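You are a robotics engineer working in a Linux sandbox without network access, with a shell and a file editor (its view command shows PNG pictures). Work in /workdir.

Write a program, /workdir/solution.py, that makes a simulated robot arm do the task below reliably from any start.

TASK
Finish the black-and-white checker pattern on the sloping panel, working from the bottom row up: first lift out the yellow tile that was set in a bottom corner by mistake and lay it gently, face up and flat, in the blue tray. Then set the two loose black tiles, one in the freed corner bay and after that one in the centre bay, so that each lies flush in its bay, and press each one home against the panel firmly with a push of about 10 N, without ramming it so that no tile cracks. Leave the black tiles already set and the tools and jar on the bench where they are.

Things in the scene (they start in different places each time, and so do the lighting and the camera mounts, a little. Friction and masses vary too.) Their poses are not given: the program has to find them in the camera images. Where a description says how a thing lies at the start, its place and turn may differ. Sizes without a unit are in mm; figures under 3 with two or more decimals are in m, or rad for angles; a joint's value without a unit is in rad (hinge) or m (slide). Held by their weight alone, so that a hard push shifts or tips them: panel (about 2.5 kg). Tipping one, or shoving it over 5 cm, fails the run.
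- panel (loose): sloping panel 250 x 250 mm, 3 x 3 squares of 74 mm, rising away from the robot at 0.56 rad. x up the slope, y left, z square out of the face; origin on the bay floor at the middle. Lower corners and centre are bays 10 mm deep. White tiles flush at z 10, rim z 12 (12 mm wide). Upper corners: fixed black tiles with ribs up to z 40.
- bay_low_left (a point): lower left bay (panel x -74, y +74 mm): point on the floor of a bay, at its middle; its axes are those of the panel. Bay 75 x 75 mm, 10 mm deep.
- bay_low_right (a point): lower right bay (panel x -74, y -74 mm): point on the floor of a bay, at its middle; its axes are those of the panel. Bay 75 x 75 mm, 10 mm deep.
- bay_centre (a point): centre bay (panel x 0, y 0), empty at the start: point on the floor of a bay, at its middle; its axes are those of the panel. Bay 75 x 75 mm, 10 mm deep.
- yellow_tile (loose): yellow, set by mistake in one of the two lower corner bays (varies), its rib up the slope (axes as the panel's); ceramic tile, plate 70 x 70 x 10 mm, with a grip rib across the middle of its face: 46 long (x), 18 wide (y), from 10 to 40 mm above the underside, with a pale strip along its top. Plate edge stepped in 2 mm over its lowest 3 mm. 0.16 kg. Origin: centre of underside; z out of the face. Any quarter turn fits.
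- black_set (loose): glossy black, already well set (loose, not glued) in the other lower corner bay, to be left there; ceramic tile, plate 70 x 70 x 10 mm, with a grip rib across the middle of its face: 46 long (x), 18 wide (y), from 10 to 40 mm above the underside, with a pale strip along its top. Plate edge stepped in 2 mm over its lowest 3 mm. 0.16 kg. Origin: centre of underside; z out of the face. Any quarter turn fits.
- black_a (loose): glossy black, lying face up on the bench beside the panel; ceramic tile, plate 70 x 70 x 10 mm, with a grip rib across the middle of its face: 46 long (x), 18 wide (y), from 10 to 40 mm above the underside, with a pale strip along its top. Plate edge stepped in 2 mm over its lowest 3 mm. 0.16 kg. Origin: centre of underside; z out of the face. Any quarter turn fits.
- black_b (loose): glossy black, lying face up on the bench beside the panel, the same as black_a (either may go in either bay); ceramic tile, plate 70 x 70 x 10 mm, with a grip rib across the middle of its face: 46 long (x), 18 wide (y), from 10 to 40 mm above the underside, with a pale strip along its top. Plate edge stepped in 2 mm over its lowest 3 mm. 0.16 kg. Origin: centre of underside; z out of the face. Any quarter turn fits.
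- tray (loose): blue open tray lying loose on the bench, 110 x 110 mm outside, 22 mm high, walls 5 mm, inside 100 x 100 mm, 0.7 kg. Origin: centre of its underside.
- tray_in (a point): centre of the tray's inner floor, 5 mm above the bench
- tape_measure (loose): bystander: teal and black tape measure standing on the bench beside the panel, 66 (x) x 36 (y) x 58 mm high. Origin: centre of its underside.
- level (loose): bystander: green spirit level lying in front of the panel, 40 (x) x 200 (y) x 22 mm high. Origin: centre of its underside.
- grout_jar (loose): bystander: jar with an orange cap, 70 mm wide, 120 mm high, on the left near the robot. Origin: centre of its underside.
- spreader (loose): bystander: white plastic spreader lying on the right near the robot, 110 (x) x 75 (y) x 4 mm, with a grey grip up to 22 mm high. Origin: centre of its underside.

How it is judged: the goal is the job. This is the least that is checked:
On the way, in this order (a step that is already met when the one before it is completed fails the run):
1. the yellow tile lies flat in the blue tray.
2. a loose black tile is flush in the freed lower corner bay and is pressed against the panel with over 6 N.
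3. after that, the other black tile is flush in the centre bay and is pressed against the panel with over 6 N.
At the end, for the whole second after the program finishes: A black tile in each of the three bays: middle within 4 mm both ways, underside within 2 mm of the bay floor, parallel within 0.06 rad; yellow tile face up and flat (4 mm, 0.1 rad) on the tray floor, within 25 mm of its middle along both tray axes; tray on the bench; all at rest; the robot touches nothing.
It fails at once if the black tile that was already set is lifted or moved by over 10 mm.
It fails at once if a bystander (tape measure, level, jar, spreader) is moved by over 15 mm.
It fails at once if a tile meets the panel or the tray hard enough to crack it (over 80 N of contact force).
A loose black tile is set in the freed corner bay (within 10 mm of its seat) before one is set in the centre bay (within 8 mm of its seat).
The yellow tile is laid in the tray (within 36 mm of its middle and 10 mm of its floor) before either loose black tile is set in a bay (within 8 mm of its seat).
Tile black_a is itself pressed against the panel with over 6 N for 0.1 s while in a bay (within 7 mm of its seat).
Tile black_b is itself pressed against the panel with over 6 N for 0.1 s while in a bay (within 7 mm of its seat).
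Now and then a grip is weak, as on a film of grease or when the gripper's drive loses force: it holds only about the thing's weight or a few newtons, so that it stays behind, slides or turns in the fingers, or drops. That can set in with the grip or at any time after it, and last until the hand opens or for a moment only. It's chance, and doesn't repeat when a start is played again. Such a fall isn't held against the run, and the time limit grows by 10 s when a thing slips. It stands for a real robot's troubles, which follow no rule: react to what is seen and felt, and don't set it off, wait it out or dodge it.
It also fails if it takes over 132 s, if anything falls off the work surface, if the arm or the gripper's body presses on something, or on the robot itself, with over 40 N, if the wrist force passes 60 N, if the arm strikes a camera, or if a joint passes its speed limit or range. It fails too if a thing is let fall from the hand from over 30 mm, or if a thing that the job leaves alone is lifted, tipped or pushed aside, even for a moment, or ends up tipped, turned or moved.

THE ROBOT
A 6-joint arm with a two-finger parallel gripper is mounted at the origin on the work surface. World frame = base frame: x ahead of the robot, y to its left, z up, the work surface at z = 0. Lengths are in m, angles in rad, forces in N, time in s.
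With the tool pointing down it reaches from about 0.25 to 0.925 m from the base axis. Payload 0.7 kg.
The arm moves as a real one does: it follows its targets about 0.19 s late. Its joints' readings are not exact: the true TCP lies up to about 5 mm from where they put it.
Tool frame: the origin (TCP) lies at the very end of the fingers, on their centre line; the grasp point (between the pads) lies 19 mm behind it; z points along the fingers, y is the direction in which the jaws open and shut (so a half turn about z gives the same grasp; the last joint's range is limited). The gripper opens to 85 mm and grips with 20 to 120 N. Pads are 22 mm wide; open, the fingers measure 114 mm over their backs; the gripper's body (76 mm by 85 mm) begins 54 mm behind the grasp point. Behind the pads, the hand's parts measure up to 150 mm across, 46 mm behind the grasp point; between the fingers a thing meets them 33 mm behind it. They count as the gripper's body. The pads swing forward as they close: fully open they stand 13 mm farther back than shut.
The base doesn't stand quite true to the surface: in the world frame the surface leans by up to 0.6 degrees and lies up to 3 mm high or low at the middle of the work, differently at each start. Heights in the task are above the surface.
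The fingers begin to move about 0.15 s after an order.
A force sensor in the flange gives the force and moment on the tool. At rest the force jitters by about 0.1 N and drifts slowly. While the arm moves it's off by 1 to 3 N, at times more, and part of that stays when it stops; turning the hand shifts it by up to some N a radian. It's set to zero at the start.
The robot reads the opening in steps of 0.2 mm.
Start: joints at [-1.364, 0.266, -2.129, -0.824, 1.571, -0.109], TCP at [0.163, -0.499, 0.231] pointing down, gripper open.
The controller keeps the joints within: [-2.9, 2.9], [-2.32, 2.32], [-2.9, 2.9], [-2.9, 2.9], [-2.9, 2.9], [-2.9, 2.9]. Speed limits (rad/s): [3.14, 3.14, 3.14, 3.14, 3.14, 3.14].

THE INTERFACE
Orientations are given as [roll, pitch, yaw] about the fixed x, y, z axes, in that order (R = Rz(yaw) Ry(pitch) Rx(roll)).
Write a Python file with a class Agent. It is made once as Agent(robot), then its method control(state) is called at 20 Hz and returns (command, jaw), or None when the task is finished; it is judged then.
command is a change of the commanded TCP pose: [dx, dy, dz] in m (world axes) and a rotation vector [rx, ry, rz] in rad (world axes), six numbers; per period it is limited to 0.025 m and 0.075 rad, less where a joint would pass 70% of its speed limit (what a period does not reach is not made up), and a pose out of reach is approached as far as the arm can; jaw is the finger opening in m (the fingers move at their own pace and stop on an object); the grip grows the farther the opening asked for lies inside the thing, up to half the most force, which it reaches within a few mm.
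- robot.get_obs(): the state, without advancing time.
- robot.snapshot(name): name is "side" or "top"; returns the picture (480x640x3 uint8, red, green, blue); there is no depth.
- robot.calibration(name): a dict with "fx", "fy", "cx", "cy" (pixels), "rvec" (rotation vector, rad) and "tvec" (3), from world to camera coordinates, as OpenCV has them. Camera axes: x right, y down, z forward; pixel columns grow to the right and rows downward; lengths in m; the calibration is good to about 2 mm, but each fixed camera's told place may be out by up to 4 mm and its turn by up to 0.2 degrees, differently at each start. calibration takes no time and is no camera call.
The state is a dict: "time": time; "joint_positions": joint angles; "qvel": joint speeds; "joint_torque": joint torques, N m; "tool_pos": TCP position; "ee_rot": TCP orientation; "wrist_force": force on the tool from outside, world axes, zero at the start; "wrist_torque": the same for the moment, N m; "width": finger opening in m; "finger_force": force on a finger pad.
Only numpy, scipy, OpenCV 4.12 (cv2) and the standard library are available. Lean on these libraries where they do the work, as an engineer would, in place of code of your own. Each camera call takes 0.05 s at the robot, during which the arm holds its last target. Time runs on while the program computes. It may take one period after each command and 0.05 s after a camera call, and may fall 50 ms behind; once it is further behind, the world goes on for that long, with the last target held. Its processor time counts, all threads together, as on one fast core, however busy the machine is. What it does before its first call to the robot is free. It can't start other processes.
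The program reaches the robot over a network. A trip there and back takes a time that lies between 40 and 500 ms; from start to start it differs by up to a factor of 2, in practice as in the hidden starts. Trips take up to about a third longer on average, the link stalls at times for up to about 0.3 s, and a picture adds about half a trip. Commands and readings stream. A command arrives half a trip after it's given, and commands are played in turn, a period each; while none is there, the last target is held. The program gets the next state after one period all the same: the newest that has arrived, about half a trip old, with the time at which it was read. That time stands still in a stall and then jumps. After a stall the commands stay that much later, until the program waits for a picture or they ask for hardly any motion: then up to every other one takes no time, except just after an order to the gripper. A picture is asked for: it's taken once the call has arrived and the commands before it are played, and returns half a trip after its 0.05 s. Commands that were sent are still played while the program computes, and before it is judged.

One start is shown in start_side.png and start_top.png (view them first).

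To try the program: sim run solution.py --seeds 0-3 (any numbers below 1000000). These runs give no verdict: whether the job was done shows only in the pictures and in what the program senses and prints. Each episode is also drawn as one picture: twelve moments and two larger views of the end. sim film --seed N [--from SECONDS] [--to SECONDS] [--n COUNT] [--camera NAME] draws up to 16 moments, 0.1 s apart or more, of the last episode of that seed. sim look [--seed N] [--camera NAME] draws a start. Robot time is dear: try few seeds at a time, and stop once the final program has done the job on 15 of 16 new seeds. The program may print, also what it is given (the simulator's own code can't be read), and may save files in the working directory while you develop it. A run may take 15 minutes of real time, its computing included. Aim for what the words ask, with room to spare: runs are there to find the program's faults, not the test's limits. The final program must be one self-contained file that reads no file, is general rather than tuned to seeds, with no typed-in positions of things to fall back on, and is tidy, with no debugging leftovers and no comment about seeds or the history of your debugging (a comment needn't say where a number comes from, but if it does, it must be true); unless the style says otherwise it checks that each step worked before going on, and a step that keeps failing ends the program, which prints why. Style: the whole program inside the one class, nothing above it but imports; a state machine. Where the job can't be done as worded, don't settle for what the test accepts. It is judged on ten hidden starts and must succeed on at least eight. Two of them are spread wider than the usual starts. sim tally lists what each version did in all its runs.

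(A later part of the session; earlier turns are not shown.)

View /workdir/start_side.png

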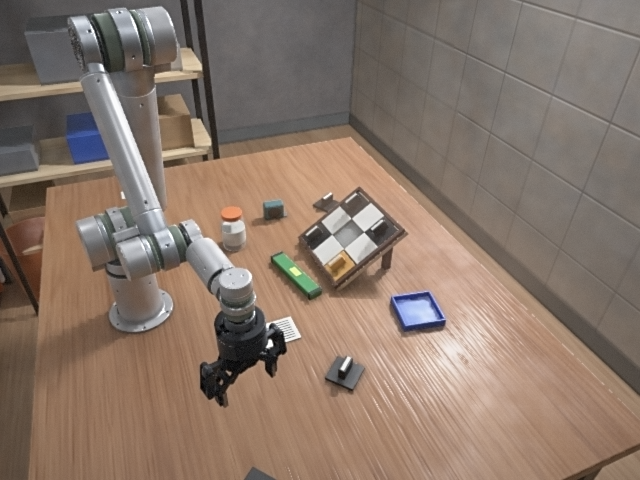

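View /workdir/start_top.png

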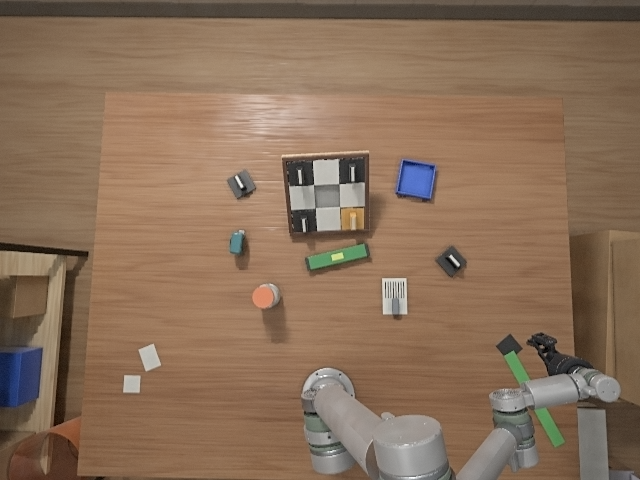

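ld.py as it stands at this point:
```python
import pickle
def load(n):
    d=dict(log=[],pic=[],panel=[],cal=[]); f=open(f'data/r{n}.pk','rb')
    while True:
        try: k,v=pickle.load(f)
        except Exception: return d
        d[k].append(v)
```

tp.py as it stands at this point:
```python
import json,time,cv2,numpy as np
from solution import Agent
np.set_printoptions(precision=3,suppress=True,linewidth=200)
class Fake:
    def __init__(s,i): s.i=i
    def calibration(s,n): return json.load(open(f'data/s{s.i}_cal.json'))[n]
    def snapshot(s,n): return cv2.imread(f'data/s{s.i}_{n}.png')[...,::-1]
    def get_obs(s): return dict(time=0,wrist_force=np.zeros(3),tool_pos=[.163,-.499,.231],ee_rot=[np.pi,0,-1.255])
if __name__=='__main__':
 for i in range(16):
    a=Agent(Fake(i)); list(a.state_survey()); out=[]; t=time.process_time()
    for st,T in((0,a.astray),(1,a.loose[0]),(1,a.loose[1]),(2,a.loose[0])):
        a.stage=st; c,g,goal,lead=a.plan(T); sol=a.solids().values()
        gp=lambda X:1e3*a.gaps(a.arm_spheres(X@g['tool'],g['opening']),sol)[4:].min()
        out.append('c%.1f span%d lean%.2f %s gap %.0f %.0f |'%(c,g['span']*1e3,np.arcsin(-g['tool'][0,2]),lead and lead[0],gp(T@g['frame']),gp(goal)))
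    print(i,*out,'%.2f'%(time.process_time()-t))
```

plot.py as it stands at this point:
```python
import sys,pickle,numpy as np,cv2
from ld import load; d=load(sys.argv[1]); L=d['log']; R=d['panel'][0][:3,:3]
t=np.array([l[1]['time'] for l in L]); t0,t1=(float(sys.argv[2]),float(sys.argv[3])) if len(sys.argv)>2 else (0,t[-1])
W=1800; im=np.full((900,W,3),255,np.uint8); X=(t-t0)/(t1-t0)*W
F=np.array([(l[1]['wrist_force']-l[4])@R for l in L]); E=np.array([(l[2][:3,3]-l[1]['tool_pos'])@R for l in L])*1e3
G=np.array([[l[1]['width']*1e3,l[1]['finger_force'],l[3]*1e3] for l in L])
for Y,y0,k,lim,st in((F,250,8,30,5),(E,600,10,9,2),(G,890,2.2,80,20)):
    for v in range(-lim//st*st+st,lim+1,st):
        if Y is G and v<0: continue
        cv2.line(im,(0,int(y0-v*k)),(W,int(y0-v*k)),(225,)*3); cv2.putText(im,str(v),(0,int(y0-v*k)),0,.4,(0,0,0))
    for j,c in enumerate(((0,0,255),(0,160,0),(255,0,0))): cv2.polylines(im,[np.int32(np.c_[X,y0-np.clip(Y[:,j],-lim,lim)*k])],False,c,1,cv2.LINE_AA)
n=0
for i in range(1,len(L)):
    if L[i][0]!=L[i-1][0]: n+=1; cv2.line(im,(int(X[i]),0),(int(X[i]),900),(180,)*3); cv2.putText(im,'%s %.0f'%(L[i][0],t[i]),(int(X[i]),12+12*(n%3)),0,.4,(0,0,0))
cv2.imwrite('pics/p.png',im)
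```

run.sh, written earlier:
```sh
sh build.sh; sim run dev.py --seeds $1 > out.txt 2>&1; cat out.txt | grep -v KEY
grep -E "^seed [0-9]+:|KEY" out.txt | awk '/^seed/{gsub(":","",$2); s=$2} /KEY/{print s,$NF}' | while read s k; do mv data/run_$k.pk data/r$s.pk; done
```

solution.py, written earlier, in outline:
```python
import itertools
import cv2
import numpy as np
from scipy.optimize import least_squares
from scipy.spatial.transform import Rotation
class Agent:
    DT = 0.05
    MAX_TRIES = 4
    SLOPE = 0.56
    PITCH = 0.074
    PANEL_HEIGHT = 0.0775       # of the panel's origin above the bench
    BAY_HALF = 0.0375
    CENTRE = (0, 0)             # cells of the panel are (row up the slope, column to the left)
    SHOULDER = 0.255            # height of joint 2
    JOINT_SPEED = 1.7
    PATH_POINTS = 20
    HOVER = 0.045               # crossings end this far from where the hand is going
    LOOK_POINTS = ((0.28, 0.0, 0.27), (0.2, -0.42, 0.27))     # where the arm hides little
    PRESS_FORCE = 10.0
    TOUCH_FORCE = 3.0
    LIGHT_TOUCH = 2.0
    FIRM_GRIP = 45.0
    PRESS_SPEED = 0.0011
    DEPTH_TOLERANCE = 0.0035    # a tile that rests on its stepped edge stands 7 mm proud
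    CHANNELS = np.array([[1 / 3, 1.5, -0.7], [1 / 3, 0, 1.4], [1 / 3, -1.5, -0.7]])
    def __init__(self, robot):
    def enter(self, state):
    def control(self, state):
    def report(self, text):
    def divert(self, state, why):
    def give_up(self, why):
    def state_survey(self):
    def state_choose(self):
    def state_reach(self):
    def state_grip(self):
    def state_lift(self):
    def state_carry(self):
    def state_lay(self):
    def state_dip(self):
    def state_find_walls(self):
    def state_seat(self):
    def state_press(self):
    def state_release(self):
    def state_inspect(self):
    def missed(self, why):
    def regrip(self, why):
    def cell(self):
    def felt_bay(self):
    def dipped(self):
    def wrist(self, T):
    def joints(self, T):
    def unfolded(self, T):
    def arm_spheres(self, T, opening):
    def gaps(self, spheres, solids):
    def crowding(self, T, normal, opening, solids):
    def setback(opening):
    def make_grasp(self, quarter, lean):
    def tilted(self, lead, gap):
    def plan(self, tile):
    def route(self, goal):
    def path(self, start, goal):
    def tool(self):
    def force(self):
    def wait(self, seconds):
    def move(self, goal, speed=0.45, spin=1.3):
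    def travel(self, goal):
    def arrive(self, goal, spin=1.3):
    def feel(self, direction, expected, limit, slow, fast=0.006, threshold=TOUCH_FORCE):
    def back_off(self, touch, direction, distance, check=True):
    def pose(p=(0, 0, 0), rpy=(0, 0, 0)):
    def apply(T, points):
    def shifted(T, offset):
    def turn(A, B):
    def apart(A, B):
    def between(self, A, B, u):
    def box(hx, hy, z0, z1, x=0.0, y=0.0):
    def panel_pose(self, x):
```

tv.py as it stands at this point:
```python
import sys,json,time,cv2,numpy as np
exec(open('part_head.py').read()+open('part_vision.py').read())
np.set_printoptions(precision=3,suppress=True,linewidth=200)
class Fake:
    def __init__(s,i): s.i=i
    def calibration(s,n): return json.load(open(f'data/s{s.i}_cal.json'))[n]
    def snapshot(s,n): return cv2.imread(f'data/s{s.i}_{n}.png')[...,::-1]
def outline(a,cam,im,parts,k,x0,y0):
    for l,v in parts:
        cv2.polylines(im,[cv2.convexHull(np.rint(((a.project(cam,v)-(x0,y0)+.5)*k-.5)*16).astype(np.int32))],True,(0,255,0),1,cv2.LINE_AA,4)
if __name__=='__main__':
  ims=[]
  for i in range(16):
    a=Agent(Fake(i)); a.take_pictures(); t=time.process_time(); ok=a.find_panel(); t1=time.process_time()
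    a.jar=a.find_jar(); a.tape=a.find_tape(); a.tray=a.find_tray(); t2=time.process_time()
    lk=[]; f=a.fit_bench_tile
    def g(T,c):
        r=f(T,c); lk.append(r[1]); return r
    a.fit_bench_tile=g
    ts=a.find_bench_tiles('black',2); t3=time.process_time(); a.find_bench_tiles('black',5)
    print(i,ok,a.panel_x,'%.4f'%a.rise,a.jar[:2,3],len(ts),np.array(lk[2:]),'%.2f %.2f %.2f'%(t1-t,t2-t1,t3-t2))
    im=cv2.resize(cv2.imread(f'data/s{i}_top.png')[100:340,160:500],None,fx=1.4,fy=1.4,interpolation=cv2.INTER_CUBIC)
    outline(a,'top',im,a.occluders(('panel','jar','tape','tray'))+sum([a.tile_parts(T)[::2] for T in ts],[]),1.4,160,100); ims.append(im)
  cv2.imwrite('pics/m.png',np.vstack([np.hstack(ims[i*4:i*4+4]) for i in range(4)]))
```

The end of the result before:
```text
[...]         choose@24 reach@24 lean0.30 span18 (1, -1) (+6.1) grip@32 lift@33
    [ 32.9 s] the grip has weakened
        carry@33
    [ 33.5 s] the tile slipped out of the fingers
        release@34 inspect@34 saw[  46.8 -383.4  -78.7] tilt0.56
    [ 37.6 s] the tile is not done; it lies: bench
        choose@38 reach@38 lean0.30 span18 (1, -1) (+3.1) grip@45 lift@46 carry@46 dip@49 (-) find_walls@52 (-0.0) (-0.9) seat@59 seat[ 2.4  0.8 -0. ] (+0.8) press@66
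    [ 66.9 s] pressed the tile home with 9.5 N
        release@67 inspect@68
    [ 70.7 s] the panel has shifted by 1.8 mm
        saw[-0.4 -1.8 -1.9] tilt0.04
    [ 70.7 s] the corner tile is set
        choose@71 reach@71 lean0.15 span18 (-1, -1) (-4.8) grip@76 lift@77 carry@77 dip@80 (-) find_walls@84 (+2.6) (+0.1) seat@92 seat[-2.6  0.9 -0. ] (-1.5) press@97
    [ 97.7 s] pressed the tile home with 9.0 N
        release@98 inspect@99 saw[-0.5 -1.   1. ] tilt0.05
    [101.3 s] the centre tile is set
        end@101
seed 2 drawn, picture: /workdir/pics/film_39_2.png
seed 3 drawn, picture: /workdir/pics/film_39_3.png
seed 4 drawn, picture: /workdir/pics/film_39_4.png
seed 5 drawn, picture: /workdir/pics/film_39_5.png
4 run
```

```bash
cd /workdir; cat > ff.py <<'E'
import sys; from ld import load
for n in sys.argv[1:]:
    L=load(n)['log']; last=None; out=[]
    for l in L:
        f=l[1]['finger_force']
        if l[0] in('lift','carry','lay','dip','find_walls','seat','press'):
            if (last is None and f<57) or (last is not None and abs(f-last)>3): out.append('%s@%.1f:%.0fN/%.1f'%(l[0],l[1]['time'],f,l[1]['width']*1e3)); last=f
            elif last is None: last=f
        else: last=None
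    print(n,*out)
E
python3 ff.py 2 3 4 5; sh run.sh 6-13 | cut -c1-230; python3 ff.py 6 7 8 9 10 11 12 13
```

```text
2
3 lift@11.4:41N/17.1 lift@11.9:38N/17.3 lift@35.1:19N/17.7 lift@35.1:10N/17.7 carry@35.6:6N/17.9
4
5 lift@32.9:33N/17.3 lift@32.9:26N/17.5 carry@33.3:23N/17.5 carry@33.4:17N/17.5
seed 6: ran (99.47 s, 1.25 s of it while the program computed)
  peaks (forces smoothed over 0.04 s; joint_speed as a share of its limit): {'wrist_N': 19.6, 'joint_speed': 0.53}
  printed:
        survey@0
        choose@0 reach@2 lean-0.00 span18 None (-0.7) grip@8 lift@11
    [ 11.5 s] the grip has weakened
        carry@13
    [ 13.0 s] the tile slipped out of the fingers
        release@13 inspect@14 saw[ -27.9 -333.9   31.9] tilt0.58
    [ 16.6 s] the tile is not done; it lies: bay
        choose@17 reach@17 lean-0.00 span18 None (+0.3) grip@24 lift@27 carry@28 lay@30 (-0.7) release@34 inspect@35 saw[ 1.  -0.4  0.6] tilt0.05
    [ 37.8 s] the yellow tile is in the tray
        choose@38 reach@38 lean-0.00 span18 (-1, -1) (-1.2) grip@43 lift@44 carry@45 dip@46 (-) find_walls@51 (-5.2) (-0.4) seat@56 seat[5.1 0.5 1.8] (-0.1) press@62
    [ 63.0 s] pressed the tile home with 10.5 N
        release@63 inspect@64 saw[-1.1 -1.3  0.1] tilt0.01
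    [ 66.8 s] the corner tile is set
        choose@67 reach@67 lean-0.00 span18 (-1, -1) (+0.2) grip@73 lift@74 carry@74 dip@76 (-) find_walls@80 (-1.7) (+0.5) seat@87 seat[1.8 0.1 1.8] (+0.0) press@93
    [ 94.1 s] pressed the tile home with 10.6 N
        release@94 inspect@95 saw[-1.2  0.4 -1.1] tilt0.03
    [ 97.8 s] the centre tile is set
        end@98
seed 7: ran (85.28 s, 1.07 s of it while the program computed)
  peaks (forces smoothed over 0.04 s; joint_speed as a share of its limit): {'wrist_N': 17.07, 'joint_speed': 0.5}
  printed:
        survey@0
        choose@0 reach@2 lean0.15 span18 None (-0.9) grip@8 lift@11 carry@12 lay@14 (-2.1) release@18 inspect@19 saw[ 1.6 -0.5  0.9] tilt0.02
    [ 21.7 s] the yellow tile is in the tray
        choose@22 reach@22 lean0.30 span18 (-1, 1) (+3.1) grip@29 lift@29 carry@30 dip@32 (-) find_walls@36 (-0.7) (+1.0) seat@43 seat[0.8 0.7 2.1] (+0.0) press@49
    [ 49.9 s] pressed the tile home with 10.4 N
        release@50 inspect@51 saw[-0.8  0.8  0.3] tilt0.02
    [ 53.1 s] the corner tile is set
        choose@53 reach@53 lean0.30 span18 (-1, 1) (-0.2) grip@59 lift@60 carry@60 dip@62 (-) find_walls@66 (-1.5) (+0.9) seat@72 seat[1.6 1.4 2.1] (-0.3) press@78
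    [ 80.7 s] pressed the tile home with 12.4 N
        release@81 inspect@82 saw[-0.4 -1.7  0.5] tilt0.04
    [ 83.8 s] the centre tile is set
        end@84
seed 8: ran (86.34 s, 1.49 s of it while the program computed)
  peaks (forces smoothed over 0.04 s; joint_speed as a share of its limit): {'wrist_N': 15.02, 'joint_speed': 0.53}
  printed:
        survey@0
        choose@0 reach@2 lean-0.00 span18 None (-0.3) grip@8 lift@11 carry@12 lay@14 (-1.1) release@19 inspect@20 saw[ 4.6 -6.   3.3] tilt0.03
    [ 22.7 s] the yellow tile is in the tray
        choose@23 reach@23 lean0.15 span18 (-1, 1) (+1.1) grip@29 lift@30 carry@31 dip@32 (-) find_walls@36 (+0.6) (-0.5) seat@43 seat[-0.8  5.1 -0.3] (+0.7) press@50
    [ 50.8 s] pressed the tile home with 10.3 N
        release@51 inspect@52 saw[-1.7  2.   0.4] tilt0.08
    [ 54.5 s] the corner tile is set
        choose@55 reach@55 lean-0.00 span18 (-1, 1) (+0.1) grip@61 lift@62 carry@62 dip@65 (-) find_walls@69 (-7.0) (+0.8) seat@74 seat[ 7.   5.8 -0.3] (+0.1) press@80
    [ 81.2 s] pressed the tile home with 9.5 N
        release@81 inspect@82 saw[-0.7 -0.7  0. ] tilt0.02
    [ 84.8 s] the centre tile is set
        end@85
seed 9: ran (126.01 s, 1.62 s of it while the program computed)
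  peaks (forces smoothed over 0.04 s; joint_speed as a share of its limit): {'wrist_N': 16.69, 'joint_speed': 0.52}
  printed:
        survey@0
        choose@0 reach@2 lean-0.00 span18 None (-1.3) grip@8 lift@11 carry@12 lay@14 (-0.9) release@18 inspect@19 saw[-7.5 -1.3 -0.5] tilt0.08
    [ 21.6 s] the yellow tile is in the tray
        choose@22 reach@22 lean-0.00 span18 (-1, 1) (+4.0) grip@29 lift@30 carry@30 dip@32 (-) find_walls@36 (-3.4) (-0.6) seat@41 seat[ 3.4 -0.4  1.3] (-0.0) press@47
    [ 48.3 s] pressed the tile home with 9.4 N
        release@48 inspect@49 saw[-6.1  1.3  2.5] tilt0.02
    [ 52.0 s] the tile is not done; it lies: panel
        choose@52 reach@52 lean-0.00 span18 (-1, 1) (+2.6) grip@63 lift@66 carry@67 dip@68 (-) find_walls@72 (+3.0) (+1.1) seat@80 seat[-2.9  0.8  1.3] (-0.3) press@85
    [ 86.6 s] pressed the tile home with 9.1 N
        release@87 inspect@88 saw[-5.6  2.5  2.2] tilt0.04
    [ 90.4 s] the corner tile is set
        choose@90 reach@91 lean-0.00 span18 (-1, 1) (-1.0) grip@96 lift@97 carry@98 dip@100 (-) find_walls@103 (-0.0) (+0.3) seat@112 seat[0.1 1.  1.3] (+0.4) press@118
    [121.0 s] pressed the tile home with 11.5 N
        release@121 inspect@122 saw[-2.8  0.2  0.8] tilt0.06
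    [124.4 s] the centre tile is set
        end@124
seed 10: ran (103.62 s, 1.09 s of it while the program computed)
  peaks (forces smoothed over 0.04 s; joint_speed as a share of its limit): {'wrist_N': 16.51, 'joint_speed': 0.53}
  printed:
        survey@0
        choose@0 reach@2 lean-0.00 span18 None (+0.0) grip@9 lift@13 carry@14
    [ 14.7 s] the grip has weakened
        lay@17 (-0.9) release@25 inspect@26 saw[-3.1 -0.6  0.4] tilt0.01
    [ 29.1 s] the yellow tile is in the tray
        choose@29 reach@29 lean0.15 span18 (-1, 1) (-1.0) grip@35 lift@36 carry@37 dip@39 (-) find_walls@43 (-5.0) (-0.7) seat@49 seat[4.7 0.5 1.2] (+0.9) press@56
    [ 57.3 s] pressed the tile home with 11.6 N
        release@57 inspect@58 saw[-0.7  1.9  0.7] tilt0.01
    [ 61.4 s] the corner tile is set
        choose@61 reach@62 lean0.30 span18 (-1, 1) (+3.7) grip@69 lift@70 carry@70 dip@73 (-) find_walls@77 (+1.7) (+0.8) seat@85 seat[-1.9  1.4  1.2] (+1.4) press@93 (+1.9)
    [ 98.4 s] pressed the tile home with 12.2 N
        release@98 inspect@99 saw[-0.4 -1.7  0.3] tilt0.09
    [102.0 s] the centre tile is set
        end@102
seed 11: ran (99.33 s, 1.52 s of it while the program computed)
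  peaks (forces smoothed over 0.04 s; joint_speed as a share of its limit): {'wrist_N': 15.54, 'joint_speed': 0.52}
  printed:
        survey@0
        choose@0 reach@1 lean-0.00 span18 None (+4.1) grip@9 lift@12 carry@13 lay@15 (+2.9) release@21 inspect@22 saw[-1.3 -0.2 -3. ] tilt0.05
    [ 24.6 s] the yellow tile is in the tray
        choose@25 reach@25 lean-0.00 span18 (-1, 1) (-0.5) grip@31 lift@31
    [ 31.5 s] the grip has weakened
        carry@32
    [ 32.1 s] the tile slipped out of the fingers
        release@32 inspect@33 saw[ -66.  -344.4   -5.9] tilt0.54
    [ 35.7 s] the tile is not done; it lies: bench
        choose@36 reach@36 lean-0.00 span18 (-1, 1) (-0.2) grip@42 lift@43 carry@43 dip@46 (-) find_walls@50 (-2.8) (+1.9) seat@56 seat[ 2.9  2.1 -3.2] (+0.0) press@62
    [ 63.2 s] pressed the tile home with 9.2 N
        release@63 inspect@64 saw[-1.9  1.  -0.8] tilt0.02
    [ 66.8 s] the corner tile is set
        choose@67 reach@67 lean-0.00 span18 (-1, 1) (+2.4) grip@73 lift@74 carry@74 dip@77 (-) find_walls@81 (-1.8) (+0.4) seat@87 seat[ 1.8  2.3 -3.2] (-1.1) press@92
    [ 94.4 s] pressed the tile home with 11.1 N
        release@94 inspect@95 saw[-1.4 -0.9 -0.3] tilt0.04
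    [ 97.8 s] the centre tile is set
        end@98
seed 12: ran (84.88 s, 1.08 s of it while the program computed)
  peaks (forces smoothed over 0.04 s; joint_speed as a share of its limit): {'wrist_N': 20.84, 'joint_speed': 0.51}
  printed:
        survey@0
        choose@0 reach@1 lean0.15 span18 None (-0.2) grip@8 lift@11 carry@13 lay@14 (+1.4) release@20 inspect@21 saw[ 1.2 -0.5 -1.5] tilt0.07
    [ 23.7 s] the yellow tile is in the tray
        choose@24 reach@24 lean0.30 span18 (-1, 1) (+1.3) grip@29 lift@30 carry@31 dip@32 (-) find_walls@36 (-3.1) (-2.4) seat@41 seat[ 3.2 -2.6  0.5] (-0.2) press@47
    [ 48.1 s] pressed the tile home with 10.9 N
        release@48 inspect@49 saw[-0.9  0.2 -0.5] tilt0.02
    [ 51.3 s] the corner tile is set
        choose@51 reach@51 lean-0.00 span18 (-1, 1) (-3.7) grip@57 lift@58 carry@58 dip@61 (-) find_walls@65 (+0.7) (+0.9) seat@73 seat[-0.6 -1.9  0.5] (-1.6) press@77
    [ 79.8 s] pressed the tile home with 12.4 N
        release@80 inspect@81 saw[-1.  -1.5  0. ] tilt0.04
    [ 83.2 s] the centre tile is set
        end@83
seed 13: ran (93.38 s, 1.22 s of it while the program computed)
  peaks (forces smoothed over 0.04 s; joint_speed as a share of its limit): {'wrist_N': 27.21, 'joint_speed': 0.53}
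  printed:
        survey@0
        choose@0 reach@2 lean-0.00 span18 None (-2.7) grip@8 lift@12 carry@13 lay@15 (+0.0) release@20 inspect@21 saw[-3.5 -1.1  0.2] tilt0.03
    [ 24.1 s] the yellow tile is in the tray
        choose@24 reach@24 lean-0.00 span18 (1, -1) (-0.1) grip@30 lift@31 carry@32 dip@34 (-) find_walls@38 (+3.4) (+1.5) seat@48 seat[ 5.6 -1.6  1.7] (+1.2) press@55
    [ 56.3 s] pressed the tile home with 11.0 N
        release@56 inspect@57
    [ 60.6 s] the panel has shifted by 1.9 mm
        saw[ 0.1 -1.7 -1.5] tilt0.01
    [ 60.6 s] the corner tile is set
        choose@61 reach@61 lean-0.00 span18 (-1, -1) (-0.6) grip@66 lift@67 carry@68 dip@70 (-) find_walls@74 (+0.6) (-0.7) seat@81 seat[-0.6 -0.9  1.7] (-0.4) press@87
    [ 87.9 s] pressed the tile home with 9.4 N
        release@88 inspect@89 saw[-2.1 -2.6 -0.3] tilt0.06
    [ 91.8 s] the centre tile is set
        end@92
seed 6 drawn, picture: /workdir/pics/film_47_6.png
seed 7 drawn, picture: /workdir/pics/film_47_7.png
seed 8 drawn, picture: /workdir/pics/film_47_8.png
seed 9 drawn, picture: /workdir/pics/film_47_9.png
seed 10 drawn, picture: /workdir/pics/film_47_10.png
seed 11 drawn, picture: /workdir/pics/film_47_11.png
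seed 12 drawn, picture: /workdir/pics/film_47_12.png
seed 13 drawn, picture: /workdir/pics/film_47_13.png
8 run
6 lift@11.5:18N/17.7 lift@11.6:7N/17.9
7
8
9
10 carry@14.7:23N/17.5 carry@14.7:15N/17.7 carry@14.8:60N/16.7
11 lift@31.5:45N/17.1 lift@31.5:12N/17.7 lift@31.6:9N/17.7 carry@32.0:6N/17.7
12
13
```

```bash
cd /workdir; cat > t3.py <<'E'
from tp import *
from tv import outline
from ld import load
import sys
from solution import Agent
ims=[]
a=Agent(Fake(0))
for p in load(sys.argv[1])['pic']:
    if p['state']=='inspect':
        a.__dict__.update(p['vars']); a.pictures={c:v.astype(np.float32) for c,v in p['pics'].items()}
        if len(sys.argv)>2 and a.stage not in map(int,sys.argv[2:]): continue
        T=a.locate_tile(); col=[]
        for c in('top','side'):
            u,v=a.project(c,(a.goal if T is None else T)[:3,3]).astype(int); im=cv2.resize(p['pics'][c][v-40:v+40,u-40:u+40,::-1],(400,400),interpolation=cv2.INTER_CUBIC)
            if T is not None: outline(a,c,im,a.tile_parts(T,True)[::2],5,u-40,v-40)
            col.append(im)
        ims.append(np.vstack(col))
cv2.imwrite('pics/m.png',np.hstack(ims))
E
sed -i 's/^exec(.*/from solution import Agent/' tv.py; python3 t3.py 9 1 2; python3 plot.py 13
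```

View /workdir/pics/m.png

View /workdir/pics/p.png

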